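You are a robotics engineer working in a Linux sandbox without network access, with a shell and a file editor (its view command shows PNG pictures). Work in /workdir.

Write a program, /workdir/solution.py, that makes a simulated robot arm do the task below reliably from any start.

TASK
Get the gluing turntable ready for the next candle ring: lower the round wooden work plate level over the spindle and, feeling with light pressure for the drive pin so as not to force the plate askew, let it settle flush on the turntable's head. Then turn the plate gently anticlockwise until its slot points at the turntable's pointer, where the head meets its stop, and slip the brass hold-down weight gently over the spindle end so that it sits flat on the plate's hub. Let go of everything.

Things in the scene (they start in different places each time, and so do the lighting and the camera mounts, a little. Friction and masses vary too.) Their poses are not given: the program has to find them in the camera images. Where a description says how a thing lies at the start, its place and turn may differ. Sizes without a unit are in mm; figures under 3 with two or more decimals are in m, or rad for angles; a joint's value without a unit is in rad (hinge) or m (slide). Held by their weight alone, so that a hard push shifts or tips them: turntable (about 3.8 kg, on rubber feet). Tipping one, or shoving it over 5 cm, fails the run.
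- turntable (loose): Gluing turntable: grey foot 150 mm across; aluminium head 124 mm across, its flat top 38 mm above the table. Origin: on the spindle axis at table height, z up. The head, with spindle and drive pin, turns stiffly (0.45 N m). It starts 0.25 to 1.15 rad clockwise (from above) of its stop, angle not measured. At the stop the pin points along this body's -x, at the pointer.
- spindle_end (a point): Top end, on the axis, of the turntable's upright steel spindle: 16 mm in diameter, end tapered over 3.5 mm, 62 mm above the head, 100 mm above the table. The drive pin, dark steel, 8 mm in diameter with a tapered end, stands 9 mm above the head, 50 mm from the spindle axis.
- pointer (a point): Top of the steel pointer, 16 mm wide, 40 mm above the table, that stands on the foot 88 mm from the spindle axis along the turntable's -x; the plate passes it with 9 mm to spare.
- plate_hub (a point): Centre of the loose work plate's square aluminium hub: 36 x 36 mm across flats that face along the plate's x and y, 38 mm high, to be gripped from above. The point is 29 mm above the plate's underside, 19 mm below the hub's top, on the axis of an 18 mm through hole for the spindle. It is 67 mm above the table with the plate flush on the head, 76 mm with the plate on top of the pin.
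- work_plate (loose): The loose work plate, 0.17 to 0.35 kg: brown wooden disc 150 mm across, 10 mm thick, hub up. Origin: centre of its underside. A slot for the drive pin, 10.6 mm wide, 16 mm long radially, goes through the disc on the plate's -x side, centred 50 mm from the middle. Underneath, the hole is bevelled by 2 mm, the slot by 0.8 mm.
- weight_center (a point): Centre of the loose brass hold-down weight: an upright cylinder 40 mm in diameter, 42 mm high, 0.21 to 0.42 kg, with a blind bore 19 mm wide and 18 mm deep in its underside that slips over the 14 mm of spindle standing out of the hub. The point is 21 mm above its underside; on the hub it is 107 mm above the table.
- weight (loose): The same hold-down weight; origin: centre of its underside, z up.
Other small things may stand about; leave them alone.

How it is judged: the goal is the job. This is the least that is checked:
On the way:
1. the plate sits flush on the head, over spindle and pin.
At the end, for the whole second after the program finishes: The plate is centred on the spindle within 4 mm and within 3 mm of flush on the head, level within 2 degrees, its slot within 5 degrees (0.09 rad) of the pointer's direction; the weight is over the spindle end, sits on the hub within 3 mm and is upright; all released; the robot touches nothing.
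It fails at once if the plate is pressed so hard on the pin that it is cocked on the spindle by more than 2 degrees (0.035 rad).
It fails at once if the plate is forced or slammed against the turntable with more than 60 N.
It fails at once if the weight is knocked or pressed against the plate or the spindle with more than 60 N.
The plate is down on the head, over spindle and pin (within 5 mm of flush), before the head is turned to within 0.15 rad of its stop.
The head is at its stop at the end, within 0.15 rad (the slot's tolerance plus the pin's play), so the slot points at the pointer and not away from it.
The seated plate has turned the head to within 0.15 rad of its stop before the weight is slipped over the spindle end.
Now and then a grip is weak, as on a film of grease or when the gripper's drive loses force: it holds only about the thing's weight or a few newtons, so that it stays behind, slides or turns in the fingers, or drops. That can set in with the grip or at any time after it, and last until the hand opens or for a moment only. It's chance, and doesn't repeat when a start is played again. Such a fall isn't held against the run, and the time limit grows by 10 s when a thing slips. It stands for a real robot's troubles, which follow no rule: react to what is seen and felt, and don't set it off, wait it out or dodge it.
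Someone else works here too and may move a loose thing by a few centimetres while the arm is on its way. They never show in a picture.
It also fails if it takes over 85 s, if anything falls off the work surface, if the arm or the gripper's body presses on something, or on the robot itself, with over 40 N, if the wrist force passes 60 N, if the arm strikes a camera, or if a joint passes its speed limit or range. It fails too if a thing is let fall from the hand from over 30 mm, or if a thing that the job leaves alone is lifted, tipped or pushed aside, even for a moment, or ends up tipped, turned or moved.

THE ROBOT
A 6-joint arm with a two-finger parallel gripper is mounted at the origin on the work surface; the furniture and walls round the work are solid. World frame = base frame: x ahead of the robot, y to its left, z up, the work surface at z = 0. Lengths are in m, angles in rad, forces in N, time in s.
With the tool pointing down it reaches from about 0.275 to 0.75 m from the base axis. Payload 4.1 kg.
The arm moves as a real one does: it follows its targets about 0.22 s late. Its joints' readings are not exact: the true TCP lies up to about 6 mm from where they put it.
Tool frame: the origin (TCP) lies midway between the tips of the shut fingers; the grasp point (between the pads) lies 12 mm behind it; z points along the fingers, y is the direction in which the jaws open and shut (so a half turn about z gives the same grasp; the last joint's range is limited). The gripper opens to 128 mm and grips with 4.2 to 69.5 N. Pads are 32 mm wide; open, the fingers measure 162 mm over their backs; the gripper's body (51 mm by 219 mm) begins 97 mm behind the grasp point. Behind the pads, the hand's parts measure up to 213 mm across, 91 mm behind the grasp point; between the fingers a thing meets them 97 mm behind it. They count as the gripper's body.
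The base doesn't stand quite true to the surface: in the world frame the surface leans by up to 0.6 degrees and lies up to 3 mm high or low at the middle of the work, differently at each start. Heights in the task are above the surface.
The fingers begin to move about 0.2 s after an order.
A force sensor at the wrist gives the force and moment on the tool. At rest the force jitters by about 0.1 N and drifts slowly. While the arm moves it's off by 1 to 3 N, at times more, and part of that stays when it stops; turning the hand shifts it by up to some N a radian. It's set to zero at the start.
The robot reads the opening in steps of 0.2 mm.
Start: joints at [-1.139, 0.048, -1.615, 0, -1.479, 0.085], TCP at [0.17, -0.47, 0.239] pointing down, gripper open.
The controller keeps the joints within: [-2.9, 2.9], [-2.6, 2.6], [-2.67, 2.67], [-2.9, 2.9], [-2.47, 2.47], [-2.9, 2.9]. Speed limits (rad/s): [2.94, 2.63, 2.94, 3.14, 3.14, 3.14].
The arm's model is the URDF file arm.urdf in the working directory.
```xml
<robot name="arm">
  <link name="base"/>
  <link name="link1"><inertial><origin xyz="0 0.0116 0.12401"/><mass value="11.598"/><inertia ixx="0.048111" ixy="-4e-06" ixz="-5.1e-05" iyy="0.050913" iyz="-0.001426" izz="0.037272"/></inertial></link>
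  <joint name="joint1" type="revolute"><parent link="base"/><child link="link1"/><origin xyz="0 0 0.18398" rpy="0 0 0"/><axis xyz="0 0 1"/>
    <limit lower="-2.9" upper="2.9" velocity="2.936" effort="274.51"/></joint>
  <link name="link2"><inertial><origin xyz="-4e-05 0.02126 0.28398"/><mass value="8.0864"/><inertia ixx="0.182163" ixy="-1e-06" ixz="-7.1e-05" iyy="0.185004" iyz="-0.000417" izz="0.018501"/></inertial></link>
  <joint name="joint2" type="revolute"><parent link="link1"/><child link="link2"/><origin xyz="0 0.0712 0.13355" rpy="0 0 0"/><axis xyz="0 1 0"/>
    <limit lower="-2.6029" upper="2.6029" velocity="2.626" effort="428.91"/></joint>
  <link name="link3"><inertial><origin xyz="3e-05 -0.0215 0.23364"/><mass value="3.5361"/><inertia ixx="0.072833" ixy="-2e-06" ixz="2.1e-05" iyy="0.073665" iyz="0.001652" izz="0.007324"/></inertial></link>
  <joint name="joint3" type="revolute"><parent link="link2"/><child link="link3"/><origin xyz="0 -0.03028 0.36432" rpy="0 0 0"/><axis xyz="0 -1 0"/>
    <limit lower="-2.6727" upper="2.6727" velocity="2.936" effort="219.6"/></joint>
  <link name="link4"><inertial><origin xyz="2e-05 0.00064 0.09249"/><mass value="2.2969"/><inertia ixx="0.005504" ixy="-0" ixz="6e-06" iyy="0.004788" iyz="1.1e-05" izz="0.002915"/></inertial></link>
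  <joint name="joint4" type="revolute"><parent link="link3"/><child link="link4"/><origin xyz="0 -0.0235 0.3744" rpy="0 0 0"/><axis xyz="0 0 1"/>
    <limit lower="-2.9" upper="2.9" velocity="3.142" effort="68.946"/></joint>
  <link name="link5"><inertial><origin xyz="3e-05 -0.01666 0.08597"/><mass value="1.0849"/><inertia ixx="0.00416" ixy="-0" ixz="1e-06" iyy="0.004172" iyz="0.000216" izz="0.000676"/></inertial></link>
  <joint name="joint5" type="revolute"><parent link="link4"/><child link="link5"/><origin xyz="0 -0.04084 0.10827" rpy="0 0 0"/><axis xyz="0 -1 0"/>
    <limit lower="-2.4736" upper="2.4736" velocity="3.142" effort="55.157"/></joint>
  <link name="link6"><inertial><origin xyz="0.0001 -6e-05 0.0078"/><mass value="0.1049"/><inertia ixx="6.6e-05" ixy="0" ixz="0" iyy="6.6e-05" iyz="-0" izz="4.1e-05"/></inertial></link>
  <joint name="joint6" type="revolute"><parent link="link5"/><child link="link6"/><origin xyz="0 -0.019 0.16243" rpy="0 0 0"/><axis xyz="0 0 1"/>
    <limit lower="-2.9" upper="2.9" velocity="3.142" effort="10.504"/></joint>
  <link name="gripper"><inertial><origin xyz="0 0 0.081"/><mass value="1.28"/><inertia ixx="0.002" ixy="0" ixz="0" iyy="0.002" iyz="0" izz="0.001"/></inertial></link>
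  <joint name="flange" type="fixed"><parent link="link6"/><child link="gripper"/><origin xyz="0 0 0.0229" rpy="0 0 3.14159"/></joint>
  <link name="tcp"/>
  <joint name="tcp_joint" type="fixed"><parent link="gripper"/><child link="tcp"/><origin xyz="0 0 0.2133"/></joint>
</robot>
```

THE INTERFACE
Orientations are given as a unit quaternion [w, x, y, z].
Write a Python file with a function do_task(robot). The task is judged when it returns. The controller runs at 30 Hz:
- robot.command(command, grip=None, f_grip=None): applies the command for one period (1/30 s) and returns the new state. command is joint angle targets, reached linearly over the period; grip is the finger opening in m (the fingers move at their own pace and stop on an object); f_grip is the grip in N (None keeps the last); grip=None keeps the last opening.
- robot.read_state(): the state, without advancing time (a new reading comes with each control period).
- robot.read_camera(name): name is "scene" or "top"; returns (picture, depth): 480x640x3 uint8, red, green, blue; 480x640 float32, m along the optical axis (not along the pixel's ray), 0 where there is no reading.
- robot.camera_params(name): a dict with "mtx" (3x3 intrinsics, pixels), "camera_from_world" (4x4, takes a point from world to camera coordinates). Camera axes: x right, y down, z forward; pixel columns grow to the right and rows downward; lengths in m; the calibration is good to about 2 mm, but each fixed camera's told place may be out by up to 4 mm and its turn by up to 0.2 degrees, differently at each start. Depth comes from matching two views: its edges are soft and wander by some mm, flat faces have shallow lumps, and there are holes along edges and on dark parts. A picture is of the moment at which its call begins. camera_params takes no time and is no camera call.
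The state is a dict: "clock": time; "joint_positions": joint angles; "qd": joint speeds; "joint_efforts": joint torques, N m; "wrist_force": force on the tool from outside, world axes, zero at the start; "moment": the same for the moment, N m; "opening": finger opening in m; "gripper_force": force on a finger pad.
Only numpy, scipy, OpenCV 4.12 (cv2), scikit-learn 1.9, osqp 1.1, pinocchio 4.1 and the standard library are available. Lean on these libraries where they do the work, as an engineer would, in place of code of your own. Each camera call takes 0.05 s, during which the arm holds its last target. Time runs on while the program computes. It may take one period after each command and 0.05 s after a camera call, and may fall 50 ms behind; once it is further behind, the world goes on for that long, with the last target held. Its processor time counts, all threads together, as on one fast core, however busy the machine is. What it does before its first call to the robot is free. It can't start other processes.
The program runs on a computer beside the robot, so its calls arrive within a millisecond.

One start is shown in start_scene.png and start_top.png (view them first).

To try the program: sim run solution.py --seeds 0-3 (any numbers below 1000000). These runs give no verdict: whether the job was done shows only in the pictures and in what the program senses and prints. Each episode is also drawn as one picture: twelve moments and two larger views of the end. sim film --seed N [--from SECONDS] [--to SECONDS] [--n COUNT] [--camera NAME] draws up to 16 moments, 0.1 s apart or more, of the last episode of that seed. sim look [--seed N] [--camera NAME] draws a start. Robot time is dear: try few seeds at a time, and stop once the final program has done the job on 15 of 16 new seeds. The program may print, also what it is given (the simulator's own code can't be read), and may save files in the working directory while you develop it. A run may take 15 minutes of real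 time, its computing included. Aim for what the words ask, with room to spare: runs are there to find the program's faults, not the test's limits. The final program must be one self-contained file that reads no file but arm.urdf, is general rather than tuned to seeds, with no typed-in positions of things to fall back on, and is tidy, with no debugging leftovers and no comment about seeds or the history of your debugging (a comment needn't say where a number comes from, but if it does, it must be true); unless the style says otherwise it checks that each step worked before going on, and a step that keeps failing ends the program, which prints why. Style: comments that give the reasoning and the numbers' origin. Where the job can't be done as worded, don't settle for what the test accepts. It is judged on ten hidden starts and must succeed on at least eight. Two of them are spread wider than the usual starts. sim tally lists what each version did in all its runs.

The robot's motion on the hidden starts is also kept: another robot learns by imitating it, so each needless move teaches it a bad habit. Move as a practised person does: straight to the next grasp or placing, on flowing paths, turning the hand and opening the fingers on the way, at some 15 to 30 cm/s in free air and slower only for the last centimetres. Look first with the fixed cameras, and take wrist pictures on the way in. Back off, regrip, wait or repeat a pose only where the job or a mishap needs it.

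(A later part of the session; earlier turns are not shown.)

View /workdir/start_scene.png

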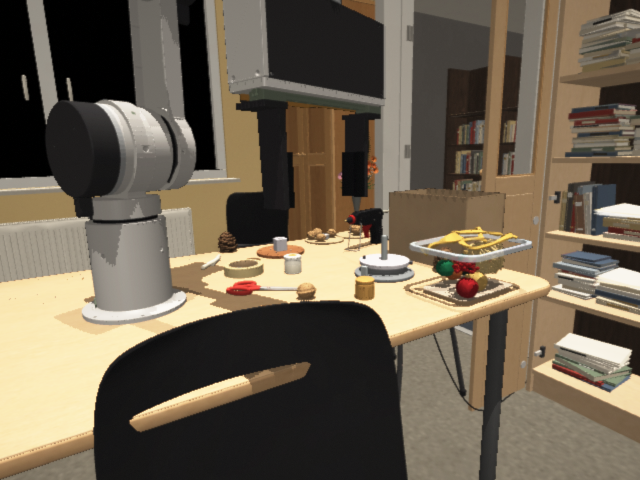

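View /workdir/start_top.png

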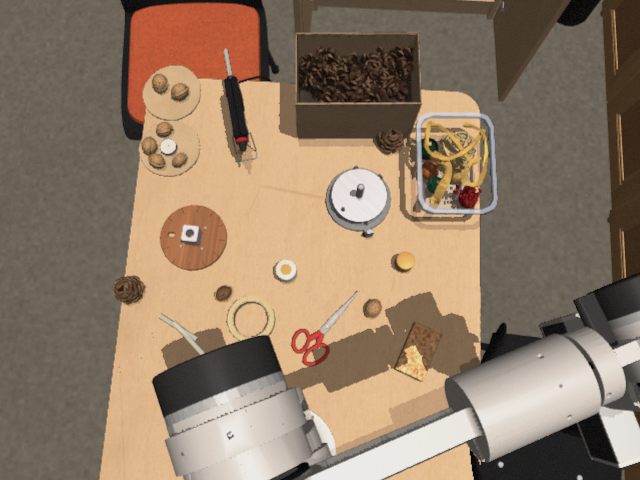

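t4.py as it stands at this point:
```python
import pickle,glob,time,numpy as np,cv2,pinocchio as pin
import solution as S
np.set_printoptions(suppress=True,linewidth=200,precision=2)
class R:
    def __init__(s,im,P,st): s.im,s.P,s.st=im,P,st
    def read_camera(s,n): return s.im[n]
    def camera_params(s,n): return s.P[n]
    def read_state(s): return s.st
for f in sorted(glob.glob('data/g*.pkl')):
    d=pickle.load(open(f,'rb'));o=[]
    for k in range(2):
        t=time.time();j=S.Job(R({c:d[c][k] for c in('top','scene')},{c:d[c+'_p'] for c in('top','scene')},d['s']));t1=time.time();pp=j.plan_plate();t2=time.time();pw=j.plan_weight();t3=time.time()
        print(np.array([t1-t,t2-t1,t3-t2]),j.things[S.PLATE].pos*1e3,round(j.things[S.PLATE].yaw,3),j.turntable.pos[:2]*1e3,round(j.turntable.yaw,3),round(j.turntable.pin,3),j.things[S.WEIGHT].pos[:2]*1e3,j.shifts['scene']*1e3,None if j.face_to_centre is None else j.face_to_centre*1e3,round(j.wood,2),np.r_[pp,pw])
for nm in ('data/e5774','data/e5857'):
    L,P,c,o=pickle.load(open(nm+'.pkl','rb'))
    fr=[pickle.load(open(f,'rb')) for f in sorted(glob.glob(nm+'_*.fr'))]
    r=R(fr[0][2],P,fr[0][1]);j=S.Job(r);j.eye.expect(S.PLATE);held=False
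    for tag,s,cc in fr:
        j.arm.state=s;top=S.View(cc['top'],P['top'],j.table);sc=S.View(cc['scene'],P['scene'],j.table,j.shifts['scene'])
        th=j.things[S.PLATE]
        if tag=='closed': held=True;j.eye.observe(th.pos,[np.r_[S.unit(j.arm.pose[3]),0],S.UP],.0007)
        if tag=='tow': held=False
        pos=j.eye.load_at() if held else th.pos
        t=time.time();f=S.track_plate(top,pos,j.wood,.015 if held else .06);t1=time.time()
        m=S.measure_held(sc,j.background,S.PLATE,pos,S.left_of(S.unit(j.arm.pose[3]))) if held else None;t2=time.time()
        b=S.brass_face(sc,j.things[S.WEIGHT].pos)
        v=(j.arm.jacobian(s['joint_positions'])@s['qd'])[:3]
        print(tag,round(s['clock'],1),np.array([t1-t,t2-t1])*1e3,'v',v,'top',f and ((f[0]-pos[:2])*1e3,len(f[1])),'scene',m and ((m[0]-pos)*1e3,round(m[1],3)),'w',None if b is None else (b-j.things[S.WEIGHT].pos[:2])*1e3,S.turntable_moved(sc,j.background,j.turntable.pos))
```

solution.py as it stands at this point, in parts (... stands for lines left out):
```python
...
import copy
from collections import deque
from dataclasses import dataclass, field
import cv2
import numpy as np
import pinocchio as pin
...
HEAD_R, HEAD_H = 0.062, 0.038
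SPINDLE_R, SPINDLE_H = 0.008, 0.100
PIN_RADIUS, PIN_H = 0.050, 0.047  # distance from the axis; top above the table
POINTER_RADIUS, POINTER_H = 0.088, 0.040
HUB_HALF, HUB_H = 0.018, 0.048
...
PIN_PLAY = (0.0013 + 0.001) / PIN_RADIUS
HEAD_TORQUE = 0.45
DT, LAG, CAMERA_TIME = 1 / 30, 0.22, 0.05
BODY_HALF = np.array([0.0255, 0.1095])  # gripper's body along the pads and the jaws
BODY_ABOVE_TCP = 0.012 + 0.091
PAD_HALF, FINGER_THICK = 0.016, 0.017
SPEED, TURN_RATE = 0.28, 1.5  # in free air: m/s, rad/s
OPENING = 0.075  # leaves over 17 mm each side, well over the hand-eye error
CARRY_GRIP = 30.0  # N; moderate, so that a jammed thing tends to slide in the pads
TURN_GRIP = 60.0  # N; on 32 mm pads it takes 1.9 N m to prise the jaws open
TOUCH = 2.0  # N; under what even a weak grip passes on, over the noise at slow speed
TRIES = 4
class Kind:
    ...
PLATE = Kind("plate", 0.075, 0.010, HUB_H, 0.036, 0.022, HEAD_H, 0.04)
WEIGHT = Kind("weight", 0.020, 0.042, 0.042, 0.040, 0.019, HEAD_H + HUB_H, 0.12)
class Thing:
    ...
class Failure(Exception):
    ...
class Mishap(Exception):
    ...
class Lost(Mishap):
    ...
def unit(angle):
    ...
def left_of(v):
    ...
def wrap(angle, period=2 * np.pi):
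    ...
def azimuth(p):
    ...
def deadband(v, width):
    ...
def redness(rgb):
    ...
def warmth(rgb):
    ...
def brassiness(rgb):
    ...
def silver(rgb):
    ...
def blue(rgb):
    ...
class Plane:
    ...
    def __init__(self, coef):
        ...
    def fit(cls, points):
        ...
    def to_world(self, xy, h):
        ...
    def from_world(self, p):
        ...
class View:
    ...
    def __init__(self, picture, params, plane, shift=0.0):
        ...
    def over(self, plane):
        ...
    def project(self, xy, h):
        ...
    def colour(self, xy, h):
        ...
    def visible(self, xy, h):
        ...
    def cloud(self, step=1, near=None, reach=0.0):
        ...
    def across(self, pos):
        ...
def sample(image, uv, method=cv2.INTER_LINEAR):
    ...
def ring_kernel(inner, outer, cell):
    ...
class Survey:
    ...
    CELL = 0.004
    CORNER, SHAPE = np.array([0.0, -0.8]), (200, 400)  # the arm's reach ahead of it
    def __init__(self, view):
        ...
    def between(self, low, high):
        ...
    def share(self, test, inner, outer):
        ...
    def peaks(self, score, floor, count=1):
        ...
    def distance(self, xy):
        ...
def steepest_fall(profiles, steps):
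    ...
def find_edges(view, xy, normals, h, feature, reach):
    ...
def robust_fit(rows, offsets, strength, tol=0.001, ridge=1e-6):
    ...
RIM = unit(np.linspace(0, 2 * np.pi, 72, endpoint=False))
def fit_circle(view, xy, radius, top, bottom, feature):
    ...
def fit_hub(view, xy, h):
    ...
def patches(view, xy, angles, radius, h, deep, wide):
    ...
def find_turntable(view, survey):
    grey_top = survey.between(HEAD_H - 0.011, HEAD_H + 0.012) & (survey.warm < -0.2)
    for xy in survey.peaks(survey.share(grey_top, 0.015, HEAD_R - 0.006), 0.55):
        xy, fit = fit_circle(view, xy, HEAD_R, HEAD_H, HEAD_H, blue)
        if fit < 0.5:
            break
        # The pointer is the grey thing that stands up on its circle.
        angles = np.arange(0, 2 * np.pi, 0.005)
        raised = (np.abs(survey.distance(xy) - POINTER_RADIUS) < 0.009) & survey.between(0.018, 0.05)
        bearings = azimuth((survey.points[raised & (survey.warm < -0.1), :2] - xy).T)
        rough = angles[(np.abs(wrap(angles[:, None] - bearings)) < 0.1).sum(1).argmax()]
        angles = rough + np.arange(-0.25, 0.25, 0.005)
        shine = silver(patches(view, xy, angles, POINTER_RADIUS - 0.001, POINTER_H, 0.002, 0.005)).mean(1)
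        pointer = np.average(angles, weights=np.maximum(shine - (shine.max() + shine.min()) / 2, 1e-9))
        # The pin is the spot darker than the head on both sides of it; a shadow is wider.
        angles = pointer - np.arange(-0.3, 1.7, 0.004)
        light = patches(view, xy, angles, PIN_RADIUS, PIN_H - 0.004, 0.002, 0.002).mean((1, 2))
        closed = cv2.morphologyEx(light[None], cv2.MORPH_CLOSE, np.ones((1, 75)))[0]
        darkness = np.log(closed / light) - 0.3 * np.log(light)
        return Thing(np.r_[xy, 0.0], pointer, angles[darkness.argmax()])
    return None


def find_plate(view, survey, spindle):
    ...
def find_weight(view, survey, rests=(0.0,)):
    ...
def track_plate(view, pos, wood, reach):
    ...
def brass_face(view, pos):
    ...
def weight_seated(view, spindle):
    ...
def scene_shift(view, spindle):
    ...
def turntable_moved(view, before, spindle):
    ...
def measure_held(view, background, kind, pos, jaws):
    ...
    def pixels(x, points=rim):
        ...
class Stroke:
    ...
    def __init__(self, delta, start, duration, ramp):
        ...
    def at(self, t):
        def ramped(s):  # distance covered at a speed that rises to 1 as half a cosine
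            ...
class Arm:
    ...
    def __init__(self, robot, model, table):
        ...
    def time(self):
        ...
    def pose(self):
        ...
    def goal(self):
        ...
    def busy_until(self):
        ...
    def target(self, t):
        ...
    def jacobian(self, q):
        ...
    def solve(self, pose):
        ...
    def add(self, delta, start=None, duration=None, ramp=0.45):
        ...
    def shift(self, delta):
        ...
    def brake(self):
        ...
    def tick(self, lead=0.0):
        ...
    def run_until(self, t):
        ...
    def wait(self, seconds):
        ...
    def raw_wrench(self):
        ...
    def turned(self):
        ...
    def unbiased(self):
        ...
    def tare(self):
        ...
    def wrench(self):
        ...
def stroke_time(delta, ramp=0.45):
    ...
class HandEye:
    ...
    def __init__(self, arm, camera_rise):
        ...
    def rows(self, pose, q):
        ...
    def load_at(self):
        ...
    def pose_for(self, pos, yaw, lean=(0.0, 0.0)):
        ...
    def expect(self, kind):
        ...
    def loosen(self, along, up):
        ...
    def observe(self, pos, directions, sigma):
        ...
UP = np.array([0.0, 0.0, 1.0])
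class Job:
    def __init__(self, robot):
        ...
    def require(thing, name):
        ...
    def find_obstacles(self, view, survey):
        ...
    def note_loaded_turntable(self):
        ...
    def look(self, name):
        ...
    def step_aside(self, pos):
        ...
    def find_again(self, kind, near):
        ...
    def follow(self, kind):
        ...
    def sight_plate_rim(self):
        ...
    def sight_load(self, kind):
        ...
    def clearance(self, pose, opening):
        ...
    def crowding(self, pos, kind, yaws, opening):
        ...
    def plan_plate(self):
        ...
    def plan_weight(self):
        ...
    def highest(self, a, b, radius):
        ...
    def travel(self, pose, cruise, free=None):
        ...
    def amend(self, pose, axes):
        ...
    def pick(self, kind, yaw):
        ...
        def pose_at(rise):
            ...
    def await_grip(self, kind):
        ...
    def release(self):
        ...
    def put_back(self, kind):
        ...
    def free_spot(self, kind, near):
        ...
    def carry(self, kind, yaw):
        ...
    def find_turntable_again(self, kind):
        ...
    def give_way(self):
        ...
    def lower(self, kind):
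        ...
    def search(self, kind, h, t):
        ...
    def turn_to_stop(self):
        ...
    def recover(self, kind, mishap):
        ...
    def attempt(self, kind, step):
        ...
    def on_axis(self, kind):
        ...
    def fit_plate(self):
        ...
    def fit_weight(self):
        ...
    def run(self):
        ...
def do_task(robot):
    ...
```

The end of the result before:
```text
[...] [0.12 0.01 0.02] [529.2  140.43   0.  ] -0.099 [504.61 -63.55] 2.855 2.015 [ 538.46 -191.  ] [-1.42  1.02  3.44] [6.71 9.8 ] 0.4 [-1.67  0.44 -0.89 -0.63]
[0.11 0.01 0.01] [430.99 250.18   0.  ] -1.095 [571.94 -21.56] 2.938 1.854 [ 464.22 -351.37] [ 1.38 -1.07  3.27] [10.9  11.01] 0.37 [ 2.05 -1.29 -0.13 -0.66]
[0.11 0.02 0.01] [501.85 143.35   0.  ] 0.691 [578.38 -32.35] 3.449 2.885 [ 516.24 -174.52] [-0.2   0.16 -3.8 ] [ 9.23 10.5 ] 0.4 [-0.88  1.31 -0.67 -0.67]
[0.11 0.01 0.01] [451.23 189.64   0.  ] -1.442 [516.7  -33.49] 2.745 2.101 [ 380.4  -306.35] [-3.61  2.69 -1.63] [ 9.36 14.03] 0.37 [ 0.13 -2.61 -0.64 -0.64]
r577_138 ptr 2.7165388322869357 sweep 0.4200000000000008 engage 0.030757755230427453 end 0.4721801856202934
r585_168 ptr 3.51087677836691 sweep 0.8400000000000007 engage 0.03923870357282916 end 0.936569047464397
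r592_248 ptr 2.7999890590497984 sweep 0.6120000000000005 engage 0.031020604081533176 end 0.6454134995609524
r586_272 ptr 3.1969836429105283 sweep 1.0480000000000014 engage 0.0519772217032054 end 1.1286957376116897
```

```bash
cd /workdir; cat > e2.py <<'E'
exec(open('ed.py').read())
between("        shine = silver(","        # The pin is","""        # Only its lit top counts: its shaded sides lean away from the camera.
        rgb = patches(view, xy, angles, POINTER_RADIUS - 0.002, POINTER_H, 0.001, 0.005)
        shine = (blue(rgb) * np.clip((0.35 - warmth(rgb)) / 0.2, 0, 1)).mean(1)
        pointer = np.average(angles, weights=np.maximum(shine - 0.7 * shine.max(), 1e-9))
""")
open('solution.py','w').write(s)
E
python e2.py; cat > t10.py <<'E'
exec(open('t4.py').read().split("for f in sorted")[0])
T=[]
for f in sorted(glob.glob('data/g*.pkl')):
    d=pickle.load(open(f,'rb'));j=S.Job(R({c:d[c][0] for c in('top','scene')},{c:d[c+'_p'] for c in('top','scene')},d['s']));t=j.turntable;v=S.View(d['top'][0],d['top_p'],j.table)
    r,s=np.mgrid[.055:.11:.0002,-.022:.022:.0002];u=S.unit(t.yaw);g=t.pos[:2]+r[...,None]*u+s[...,None]*S.left_of(u)
    im=np.clip(v.colour(g,.04)*1.1,0,255).astype(np.uint8)[...,::-1].copy();im[::4,[70,110,150]]=(255,0,0);T.append(im);print(round(t.yaw,3),end=' ')
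cv2.imwrite('b.png',np.vstack([np.hstack(T[:8]),np.hstack(T[8:])]))
E
python t10.py
```

View /workdir/b.png

```text
2.797 3.517 3.201 2.716 2.944 3.038 2.767 2.897 2.824 3.396 3.37 2.726 2.857 2.936 3.455 2.745
```

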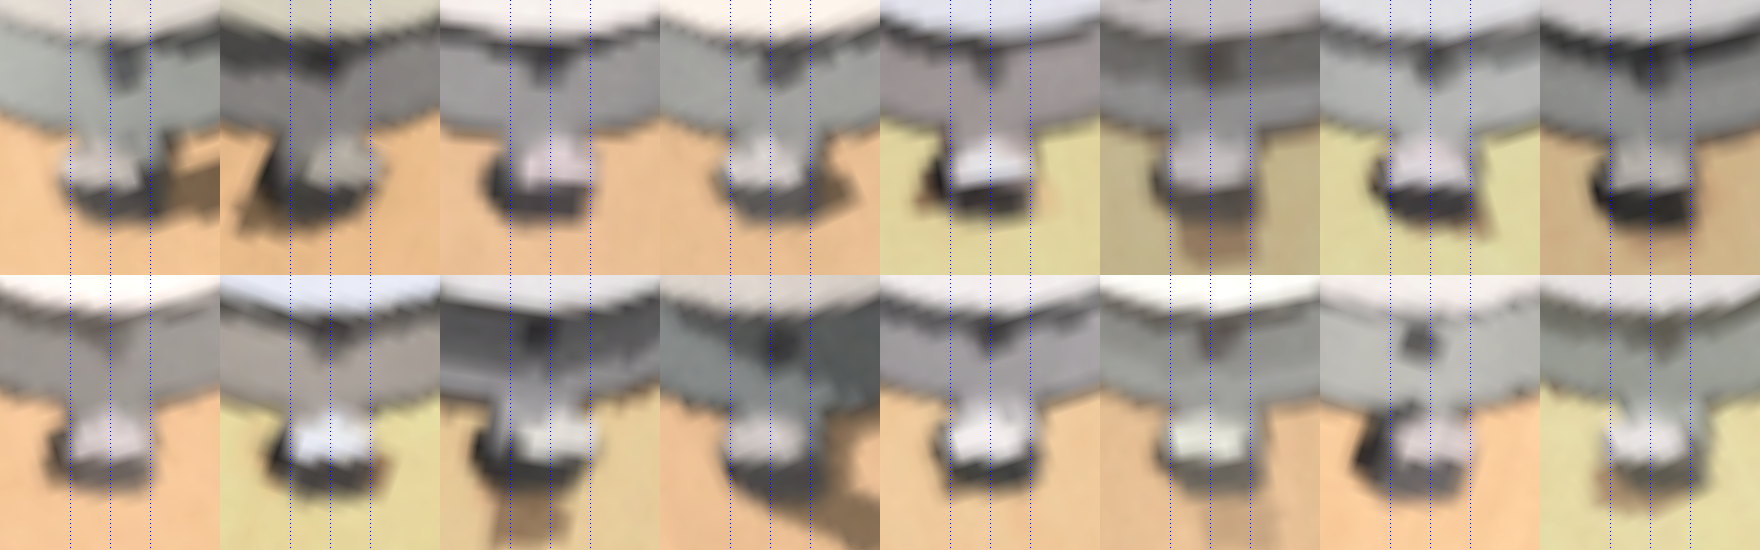

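```bash
cd /workdir; sed -i 's/POINTER_RADIUS - 0.002, POINTER_H, 0.001, 0.005)/POINTER_RADIUS, POINTER_H, 0.001, 0.004)/; s/shine - 0.7 \* shine.max()/shine - 0.75 * shine.max()/' solution.py; python t10.py; echo; sim run dev.py --seeds 4-11 | grep -v drawn
```

```text
2.777 3.532 3.205 2.706 2.943 3.034 2.763 2.896 2.824 3.395 3.382 2.72 2.851 2.933 3.46 2.737 
seed 4: ran (26.67 s, 0.14 s of it while the program computed)
  peaks (forces smoothed over 0.04 s; joint_speed as a share of its limit): {'wrist_N': 14.57, 'joint_speed': 0.35}
  printed:
    data/r558_180 sweep 0.59
    pick 0.2-4.5 load-axis [-47.  298.2   0. ] d [ -0.7  -0.  -23.3]
       obs 5.1 [0.5 1.6 0. ] sig [1.2 1. ]
       obs 6.0 [-0.9 -1.5  0. ] sig [2.3 1. ]
       obs 6.5 [-0.4  0.9  0. ] sig [5.3 1.2]
       held tilt 0.027
       obs 6.8 [ 2.9 -2.4 -1.6] sig [0.8 1.5]
    carry 4.5-7.1 load-axis [  0.9  -1.8 115.7] d [  4.7   0.1 -23.2]
    lower 7.1-11.8 load-axis [ 0.9 -1.6 40.7] d [  4.7   0.1 -23.2]
       obs 11.9 [-0.9  1.6 -2.7] sig 1.0
       obs 12.8 [-0.7 -0.8 -0.4] sig 1.0
       obs 13.6 [-0.3 -0.9 -0.3] sig 1.0
    turn_to_stop 11.8-14.5 load-axis [ 0.   0.6 38.3] d [  2.4   0.1 -26.5]
    pick 14.8-17.6 load-axis [ -93.2 -220.5    0. ] d [ -0.7   0.  -20.2]
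       held tilt 0.029
       obs 19.7 [ 0.5 -0.4 -4. ] sig [0.8 1.5]
    carry 17.6-20.0 load-axis [ -0.5  -0.7 110.7] d [ -0.   -0.  -24.2]
    lower 20.0-22.3 load-axis [ 0.2  0.  86. ] d [ -0.   -0.  -24.2]
    DONE 23.3
    EVAL plate [0.7 0.2] slot-pointer 0.040 weight [0.1 0.2] top 127.1
seed 5: ran (27.33 s, 0.13 s of it while the program computed)
  peaks (forces smoothed over 0.04 s; joint_speed as a share of its limit): {'wrist_N': 14.41, 'joint_speed': 0.4}
  printed:
    data/r520_157 sweep 1.10
    pick 0.2-4.5 load-axis [  0.3 277.4   0. ] d [  0.5  -0.  -23.3]
       obs 5.0 [0.2 0.8 0. ] sig [1. 1.]
       obs 5.8 [-0.6  0.3  0. ] sig [1.1 1. ]
       held tilt -0.003
       obs 6.6 [ 0.1 -0.1 -0.3] sig [0.8 1.5]
    carry 4.5-7.0 load-axis [ -0.3   0.7 114.2] d [ -0.5  -0.  -23. ]
    lower 7.0-12.0 load-axis [ 0.1 -0.  37.9] d [ -0.5  -0.  -23. ]
       obs 12.0 [-0.1 -0.   0.1] sig 1.0
       obs 12.9 [-0.3 -0.4 -0.4] sig 1.0
       obs 13.5 [ 0.3 -0.3 -0.2] sig 1.0
       obs 14.0 [ 0.5 -0.2 -0.1] sig 1.0
    turn_to_stop 12.0-15.5 load-axis [-0.5 -0.  38.5] d [ -0.6  -0.  -23.3]
    pick 15.8-18.6 load-axis [ -69.4 -189.9    0. ] d [ -0.8   0.  -20.2]
       held tilt -0.003
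       obs 20.5 [-0.9  0.7 -1.3] sig [0.8 1.5]
    carry 18.6-20.8 load-axis [ -1.2  -0.  113.5] d [ -1.7   0.  -20.8]
    lower 20.8-23.0 load-axis [ 0.1  0.1 86.3] d [ -1.7   0.  -20.8]
    DONE 24.0
    EVAL plate [0.8 0.6] slot-pointer 0.053 weight [ 0.8 -0.2] top 129.1
seed 6: ran (26.2 s, 0.13 s of it while the program computed)
  peaks (forces smoothed over 0.04 s; joint_speed as a share of its limit): {'wrist_N': 14.82, 'joint_speed': 0.63}
  printed:
    data/r554_152 sweep 0.27
    pick 0.2-4.4 load-axis [-52.2 191.1   0. ] d [  0.5  -0.  -23.2]
       obs 5.0 [2.7 0.  0. ] sig [1. 1.]
       obs 5.8 [ 0.2 -0.3  0. ] sig [1.3 1. ]
       obs 6.3 [ 1.2 -0.1  0. ] sig [1.8 1. ]
       held tilt -0.009
       obs 6.6 [-0.5  0.4 -0.5] sig [0.8 1.5]
    carry 4.4-7.0 load-axis [ -0.1   0.6 116.8] d [  0.9   0.  -23.6]
    lower 7.0-11.9 load-axis [-0.2  0.3 38.3] d [  0.9   0.  -23.6]
       obs 11.9 [ 0.2 -0.3 -0.3] sig 1.0
       obs 13.3 [-0.  -1.6 -0.4] sig 1.0
    turn_to_stop 11.9-13.9 load-axis [-0.1  1.  38.4] d [  0.6  -0.  -24.2]
    pick 14.2-17.1 load-axis [-165.8 -195.8    0. ] d [ -0.8  -0.  -20.1]
       held tilt 0.006
       obs 19.2 [-1.3  1.  -0.3] sig [0.8 1.5]
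    carry 17.1-19.6 load-axis [ -1.3   0.1 115. ] d [ -2.2  -0.  -20.7]
    lower 19.6-21.8 load-axis [ 0.1  0.1 85.8] d [ -2.2  -0.  -20.7]
    DONE 22.8
    EVAL plate [0.8 0.4] slot-pointer 0.042 weight [-0.4  0.2] top 124.9
seed 7: ran (38.75 s, 0.25 s of it while the program computed)
  peaks (forces smoothed over 0.04 s; joint_speed as a share of its limit): {'wrist_N': 15.85, 'joint_speed': 0.64}
  printed:
    data/r602_131 sweep 0.88
    pick 0.2-4.3 load-axis [-108.9  229.6    0. ] d [ -0.   -0.  -23.2]
       obs 4.9 [4.9 2.  0. ] sig [1.2 1. ]
       obs 5.8 [ 1.  -1.1  0. ] sig [2.3 1. ]
       obs 6.3 [ 1.7 -1.1  0. ] sig [1.7 1. ]
       held tilt 0.036
       obs 6.6 [ 0.7 -0.6 -1.7] sig [0.8 1.5]
    carry 4.3-7.0 load-axis [  0.5   0.2 115.2] d [ -0.3  -0.1 -24.5]
    lower 7.0-12.0 load-axis [-0.3  0.2 38.1] d [ -0.3  -0.1 -24.5]
       obs 12.0 [ 0.3 -0.2 -0.1] sig 1.0
       obs 12.9 [ 0.2 -0.6 -0.2] sig 1.0
       obs 13.5 [ 0.2 -0.4 -0.2] sig 1.0
    turn_to_stop 12.0-15.1 load-axis [-0.3  0.1 38.5] d [ -0.6  -0.1 -24.9]
    pick 15.4-20.4 load-axis [-273.3 -236.     0. ] d [  0.2   0.  -19.3]
    carry 20.4-20.9 load-axis [-275.8 -233.    26.3] d [  0.2   0.  -19.3]
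    20.9 s: the weight slipped out of the fingers; trying again
    find_again 22.0-24.3 load-axis [-178.5   58.4  145.3] d [  0.   0. -19.]
    pick 24.3-29.0 load-axis [-277.2 -235.3    0. ] d [  0.2   0.  -19.3]
       held tilt -0.024
       obs 31.4 [-2.1  1.9  2.4] sig [0.8 1.5]
    carry 29.0-31.8 load-axis [ -2.3   0.7 114.6] d [  2.6   0.  -20.1]
    lower 31.8-34.2 load-axis [ 0.2 -0.3 84.5] d [  2.6   0.  -20.1]
    DONE 35.2
    EVAL plate [-0.1  1.2] slot-pointer 0.051 weight [ 2.  -2.1] top 127.1
seed 8: ran (28.3 s, 0.18 s of it while the program computed)
  peaks (forces smoothed over 0.04 s; joint_speed as a share of its limit): {'wrist_N': 15.67, 'joint_speed': 0.34}; upsets: ['work_plate was moved 16 mm at 3.0 s']
  printed:
    data/r540_249 sweep 0.36
    pick 0.2-5.2 load-axis [-58.1 220.1   0. ] d [  0.1  -0.  -23.2]
       obs 5.7 [0.5 0.2 0. ] sig [1.1 1. ]
       obs 6.3 [-0.3  0.2  0. ] sig [1. 1.]
       obs 6.8 [ 0.5 -0.7  0. ] sig [1.2 1. ]
       held tilt -0.015
       obs 7.2 [-0.9  0.7 -1.8] sig [0.8 1.5]
    carry 5.2-7.5 load-axis [ -0.6   1.  115.7] d [  0.6   0.  -23.6]
    lower 7.5-12.8 load-axis [-0.1  1.3 38.3] d [  0.6   0.  -23.6]
       obs 12.8 [ 0.1 -1.3 -0.2] sig 1.0
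       obs 13.8 [ 0.1 -1.8 -0.1] sig 1.0
    turn_to_stop 12.8-15.1 load-axis [-0.1  0.9 38.2] d [  2.3  -0.  -24.1]
    pick 15.4-18.8 load-axis [-157.9 -350.5    0. ] d [ -0.9   0.  -20.2]
       held tilt 0.017
       obs 21.4 [-1.2  0.8  2.2] sig [0.8 1.5]
    carry 18.8-21.7 load-axis [ -1.    0.2 115.4] d [ -1.8  -0.  -20.2]
    lower 21.7-23.9 load-axis [ 0.2  0.1 86.2] d [ -1.8  -0.  -20.2]
    DONE 24.9
    EVAL plate [-0.1  0.9] slot-pointer 0.050 weight [ 0.7 -1.8] top 125.9
seed 9: ran (28.09 s, 0.14 s of it while the program computed)
  peaks (forces smoothed over 0.04 s; joint_speed as a share of its limit): {'wrist_N': 12.8, 'joint_speed': 0.36}; upsets: ['work_plate was moved 22 mm at 3.0 s']
  printed:
    data/r538_281 sweep 0.50
    pick 0.2-5.3 load-axis [-133.1  416.     0. ] d [ -0.5  -0.  -23.1]
       obs 5.8 [-0.7  2.3  0. ] sig [1.3 1. ]
       obs 7.2 [-1.   1.3  0. ] sig [1.5 1. ]
       obs 7.7 [-0.6  1.4  0. ] sig [1.7 1. ]
       held tilt -0.001
       obs 8.0 [-0.9  0.8  0.5] sig [0.8 1.5]
    carry 5.3-8.3 load-axis [ -0.8   1.  114.6] d [ -3.    0.  -22.7]
    lower 8.3-13.5 load-axis [ 0.  -0.1 37.1] d [ -3.    0.  -22.7]
       obs 13.5 [-0.   0.1  0.8] sig 1.0
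       obs 14.4 [-0.6 -2.1 -0.1] sig 1.0
    turn_to_stop 13.5-16.0 load-axis [-0.2  2.3 38.4] d [ -6.9   0.  -22.8]
    pick 16.3-19.2 load-axis [ -75.  -217.9    0. ] d [ -0.7   0.  -20.2]
       held tilt 0.036
       obs 21.2 [-1.1  0.9 -1.7] sig [0.8 1.5]
    carry 19.2-21.5 load-axis [ -1.1   0.3 113.4] d [ -2.1   0.  -21. ]
    lower 21.5-23.7 load-axis [ 0.2 -0.  86.4] d [ -2.1   0.  -21. ]
    DONE 24.7
    EVAL plate [0.4 0.9] slot-pointer 0.043 weight [ 1.1 -1.3] top 124.3
seed 10: ran (27.09 s, 0.16 s of it while the program computed)
  peaks (forces smoothed over 0.04 s; joint_speed as a share of its limit): {'wrist_N': 14.43, 'joint_speed': 0.63}
  printed:
    data/r512_199 sweep 0.71
    pick 0.2-4.6 load-axis [  2.3 332.    0. ] d [  0.6  -0.  -23.3]
       obs 5.1 [0.5 0.7 0. ] sig [1. 1.]
       obs 6.7 [2.5 2.1 0. ] sig [1.8 1. ]
       obs 7.2 [0.  0.5 0. ] sig [1.5 1. ]
       held tilt -0.016
       obs 7.5 [-0.5  0.4 -2.1] sig [0.8 1.5]
    carry 4.6-7.8 load-axis [ -0.2   0.7 115.9] d [  2.2   0.1 -23.4]
    lower 7.8-12.6 load-axis [ 0.1  0.1 39.9] d [  2.2   0.1 -23.4]
       obs 12.6 [-0.1 -0.1 -1.9] sig 1.0
       obs 13.6 [-0.3 -0.9 -0.4] sig 1.0
       obs 14.1 [-0.1 -0.5 -0.2] sig 1.0
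    turn_to_stop 12.6-15.5 load-axis [ 0.   0.1 38.2] d [  1.5   0.1 -25.5]
    pick 15.8-18.4 load-axis [ -71.3 -140.8    0. ] d [  0.6   0.  -20.2]
       held tilt 0.003
       obs 20.1 [-1.   0.8  0.5] sig [0.8 1.5]
    carry 18.4-20.5 load-axis [ -1.4  -0.1 113.9] d [  1.5   0.  -20.6]
    lower 20.5-22.7 load-axis [ 0.1 -0.  85.7] d [  1.5   0.  -20.6]
    DONE 23.7
    EVAL plate [0.1 1.2] slot-pointer 0.041 weight [ 1. -2.] top 129.9
seed 11: ran (27.08 s, 0.18 s of it while the program computed)
  peaks (forces smoothed over 0.04 s; joint_speed as a share of its limit): {'wrist_N': 16.38, 'joint_speed': 0.55}
  printed:
    data/r581_217 sweep 0.99
    pick 0.2-4.6 load-axis [-126.6  297.7    0. ] d [ -0.1  -0.  -23.3]
       obs 5.1 [-3.  -2.1  0. ] sig [1.1 1. ]
       obs 6.1 [-0.7  2.3  0. ] sig [1.8 1. ]
       obs 6.6 [-0.  -2.9  0. ] sig [2.3 1. ]
       held tilt -0.001
       obs 6.9 [ 1.1 -1.   0.1] sig [0.8 1.5]
    carry 4.6-7.2 load-axis [  0.3  -0.  114.4] d [ -0.5  -0.  -23.1]
    lower 7.2-12.3 load-axis [ 0.3  1.3 38. ] d [ -0.5  -0.  -23.1]
       obs 12.3 [-0.3 -1.3  0. ] sig 1.0
       obs 13.2 [-0.9 -0.5 -0.1] sig 1.0
       obs 13.8 [ 0.4 -0.2 -0.1] sig 1.0
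       obs 14.3 [ 0.8  0.1 -0.1] sig 1.0
    turn_to_stop 12.3-15.5 load-axis [-0.5 -0.1 38.3] d [  0.6  -0.  -23.2]
    pick 15.8-18.3 load-axis [ -96.1 -103.8    0. ] d [ -0.8   0.  -20.2]
       held tilt -0.030
       obs 20.0 [-1.1  1.   0.5] sig [0.8 1.5]
    carry 18.3-20.4 load-axis [ -1.2   0.5 114.1] d [ -1.6   0.  -20.4]
    lower 20.4-22.6 load-axis [ 0.1 -0.1 86.2] d [ -1.6   0.  -20.4]
    DONE 23.6
    EVAL plate [1.1 0.2] slot-pointer 0.041 weight [0.5 1.2] top 125.2
8 run
```

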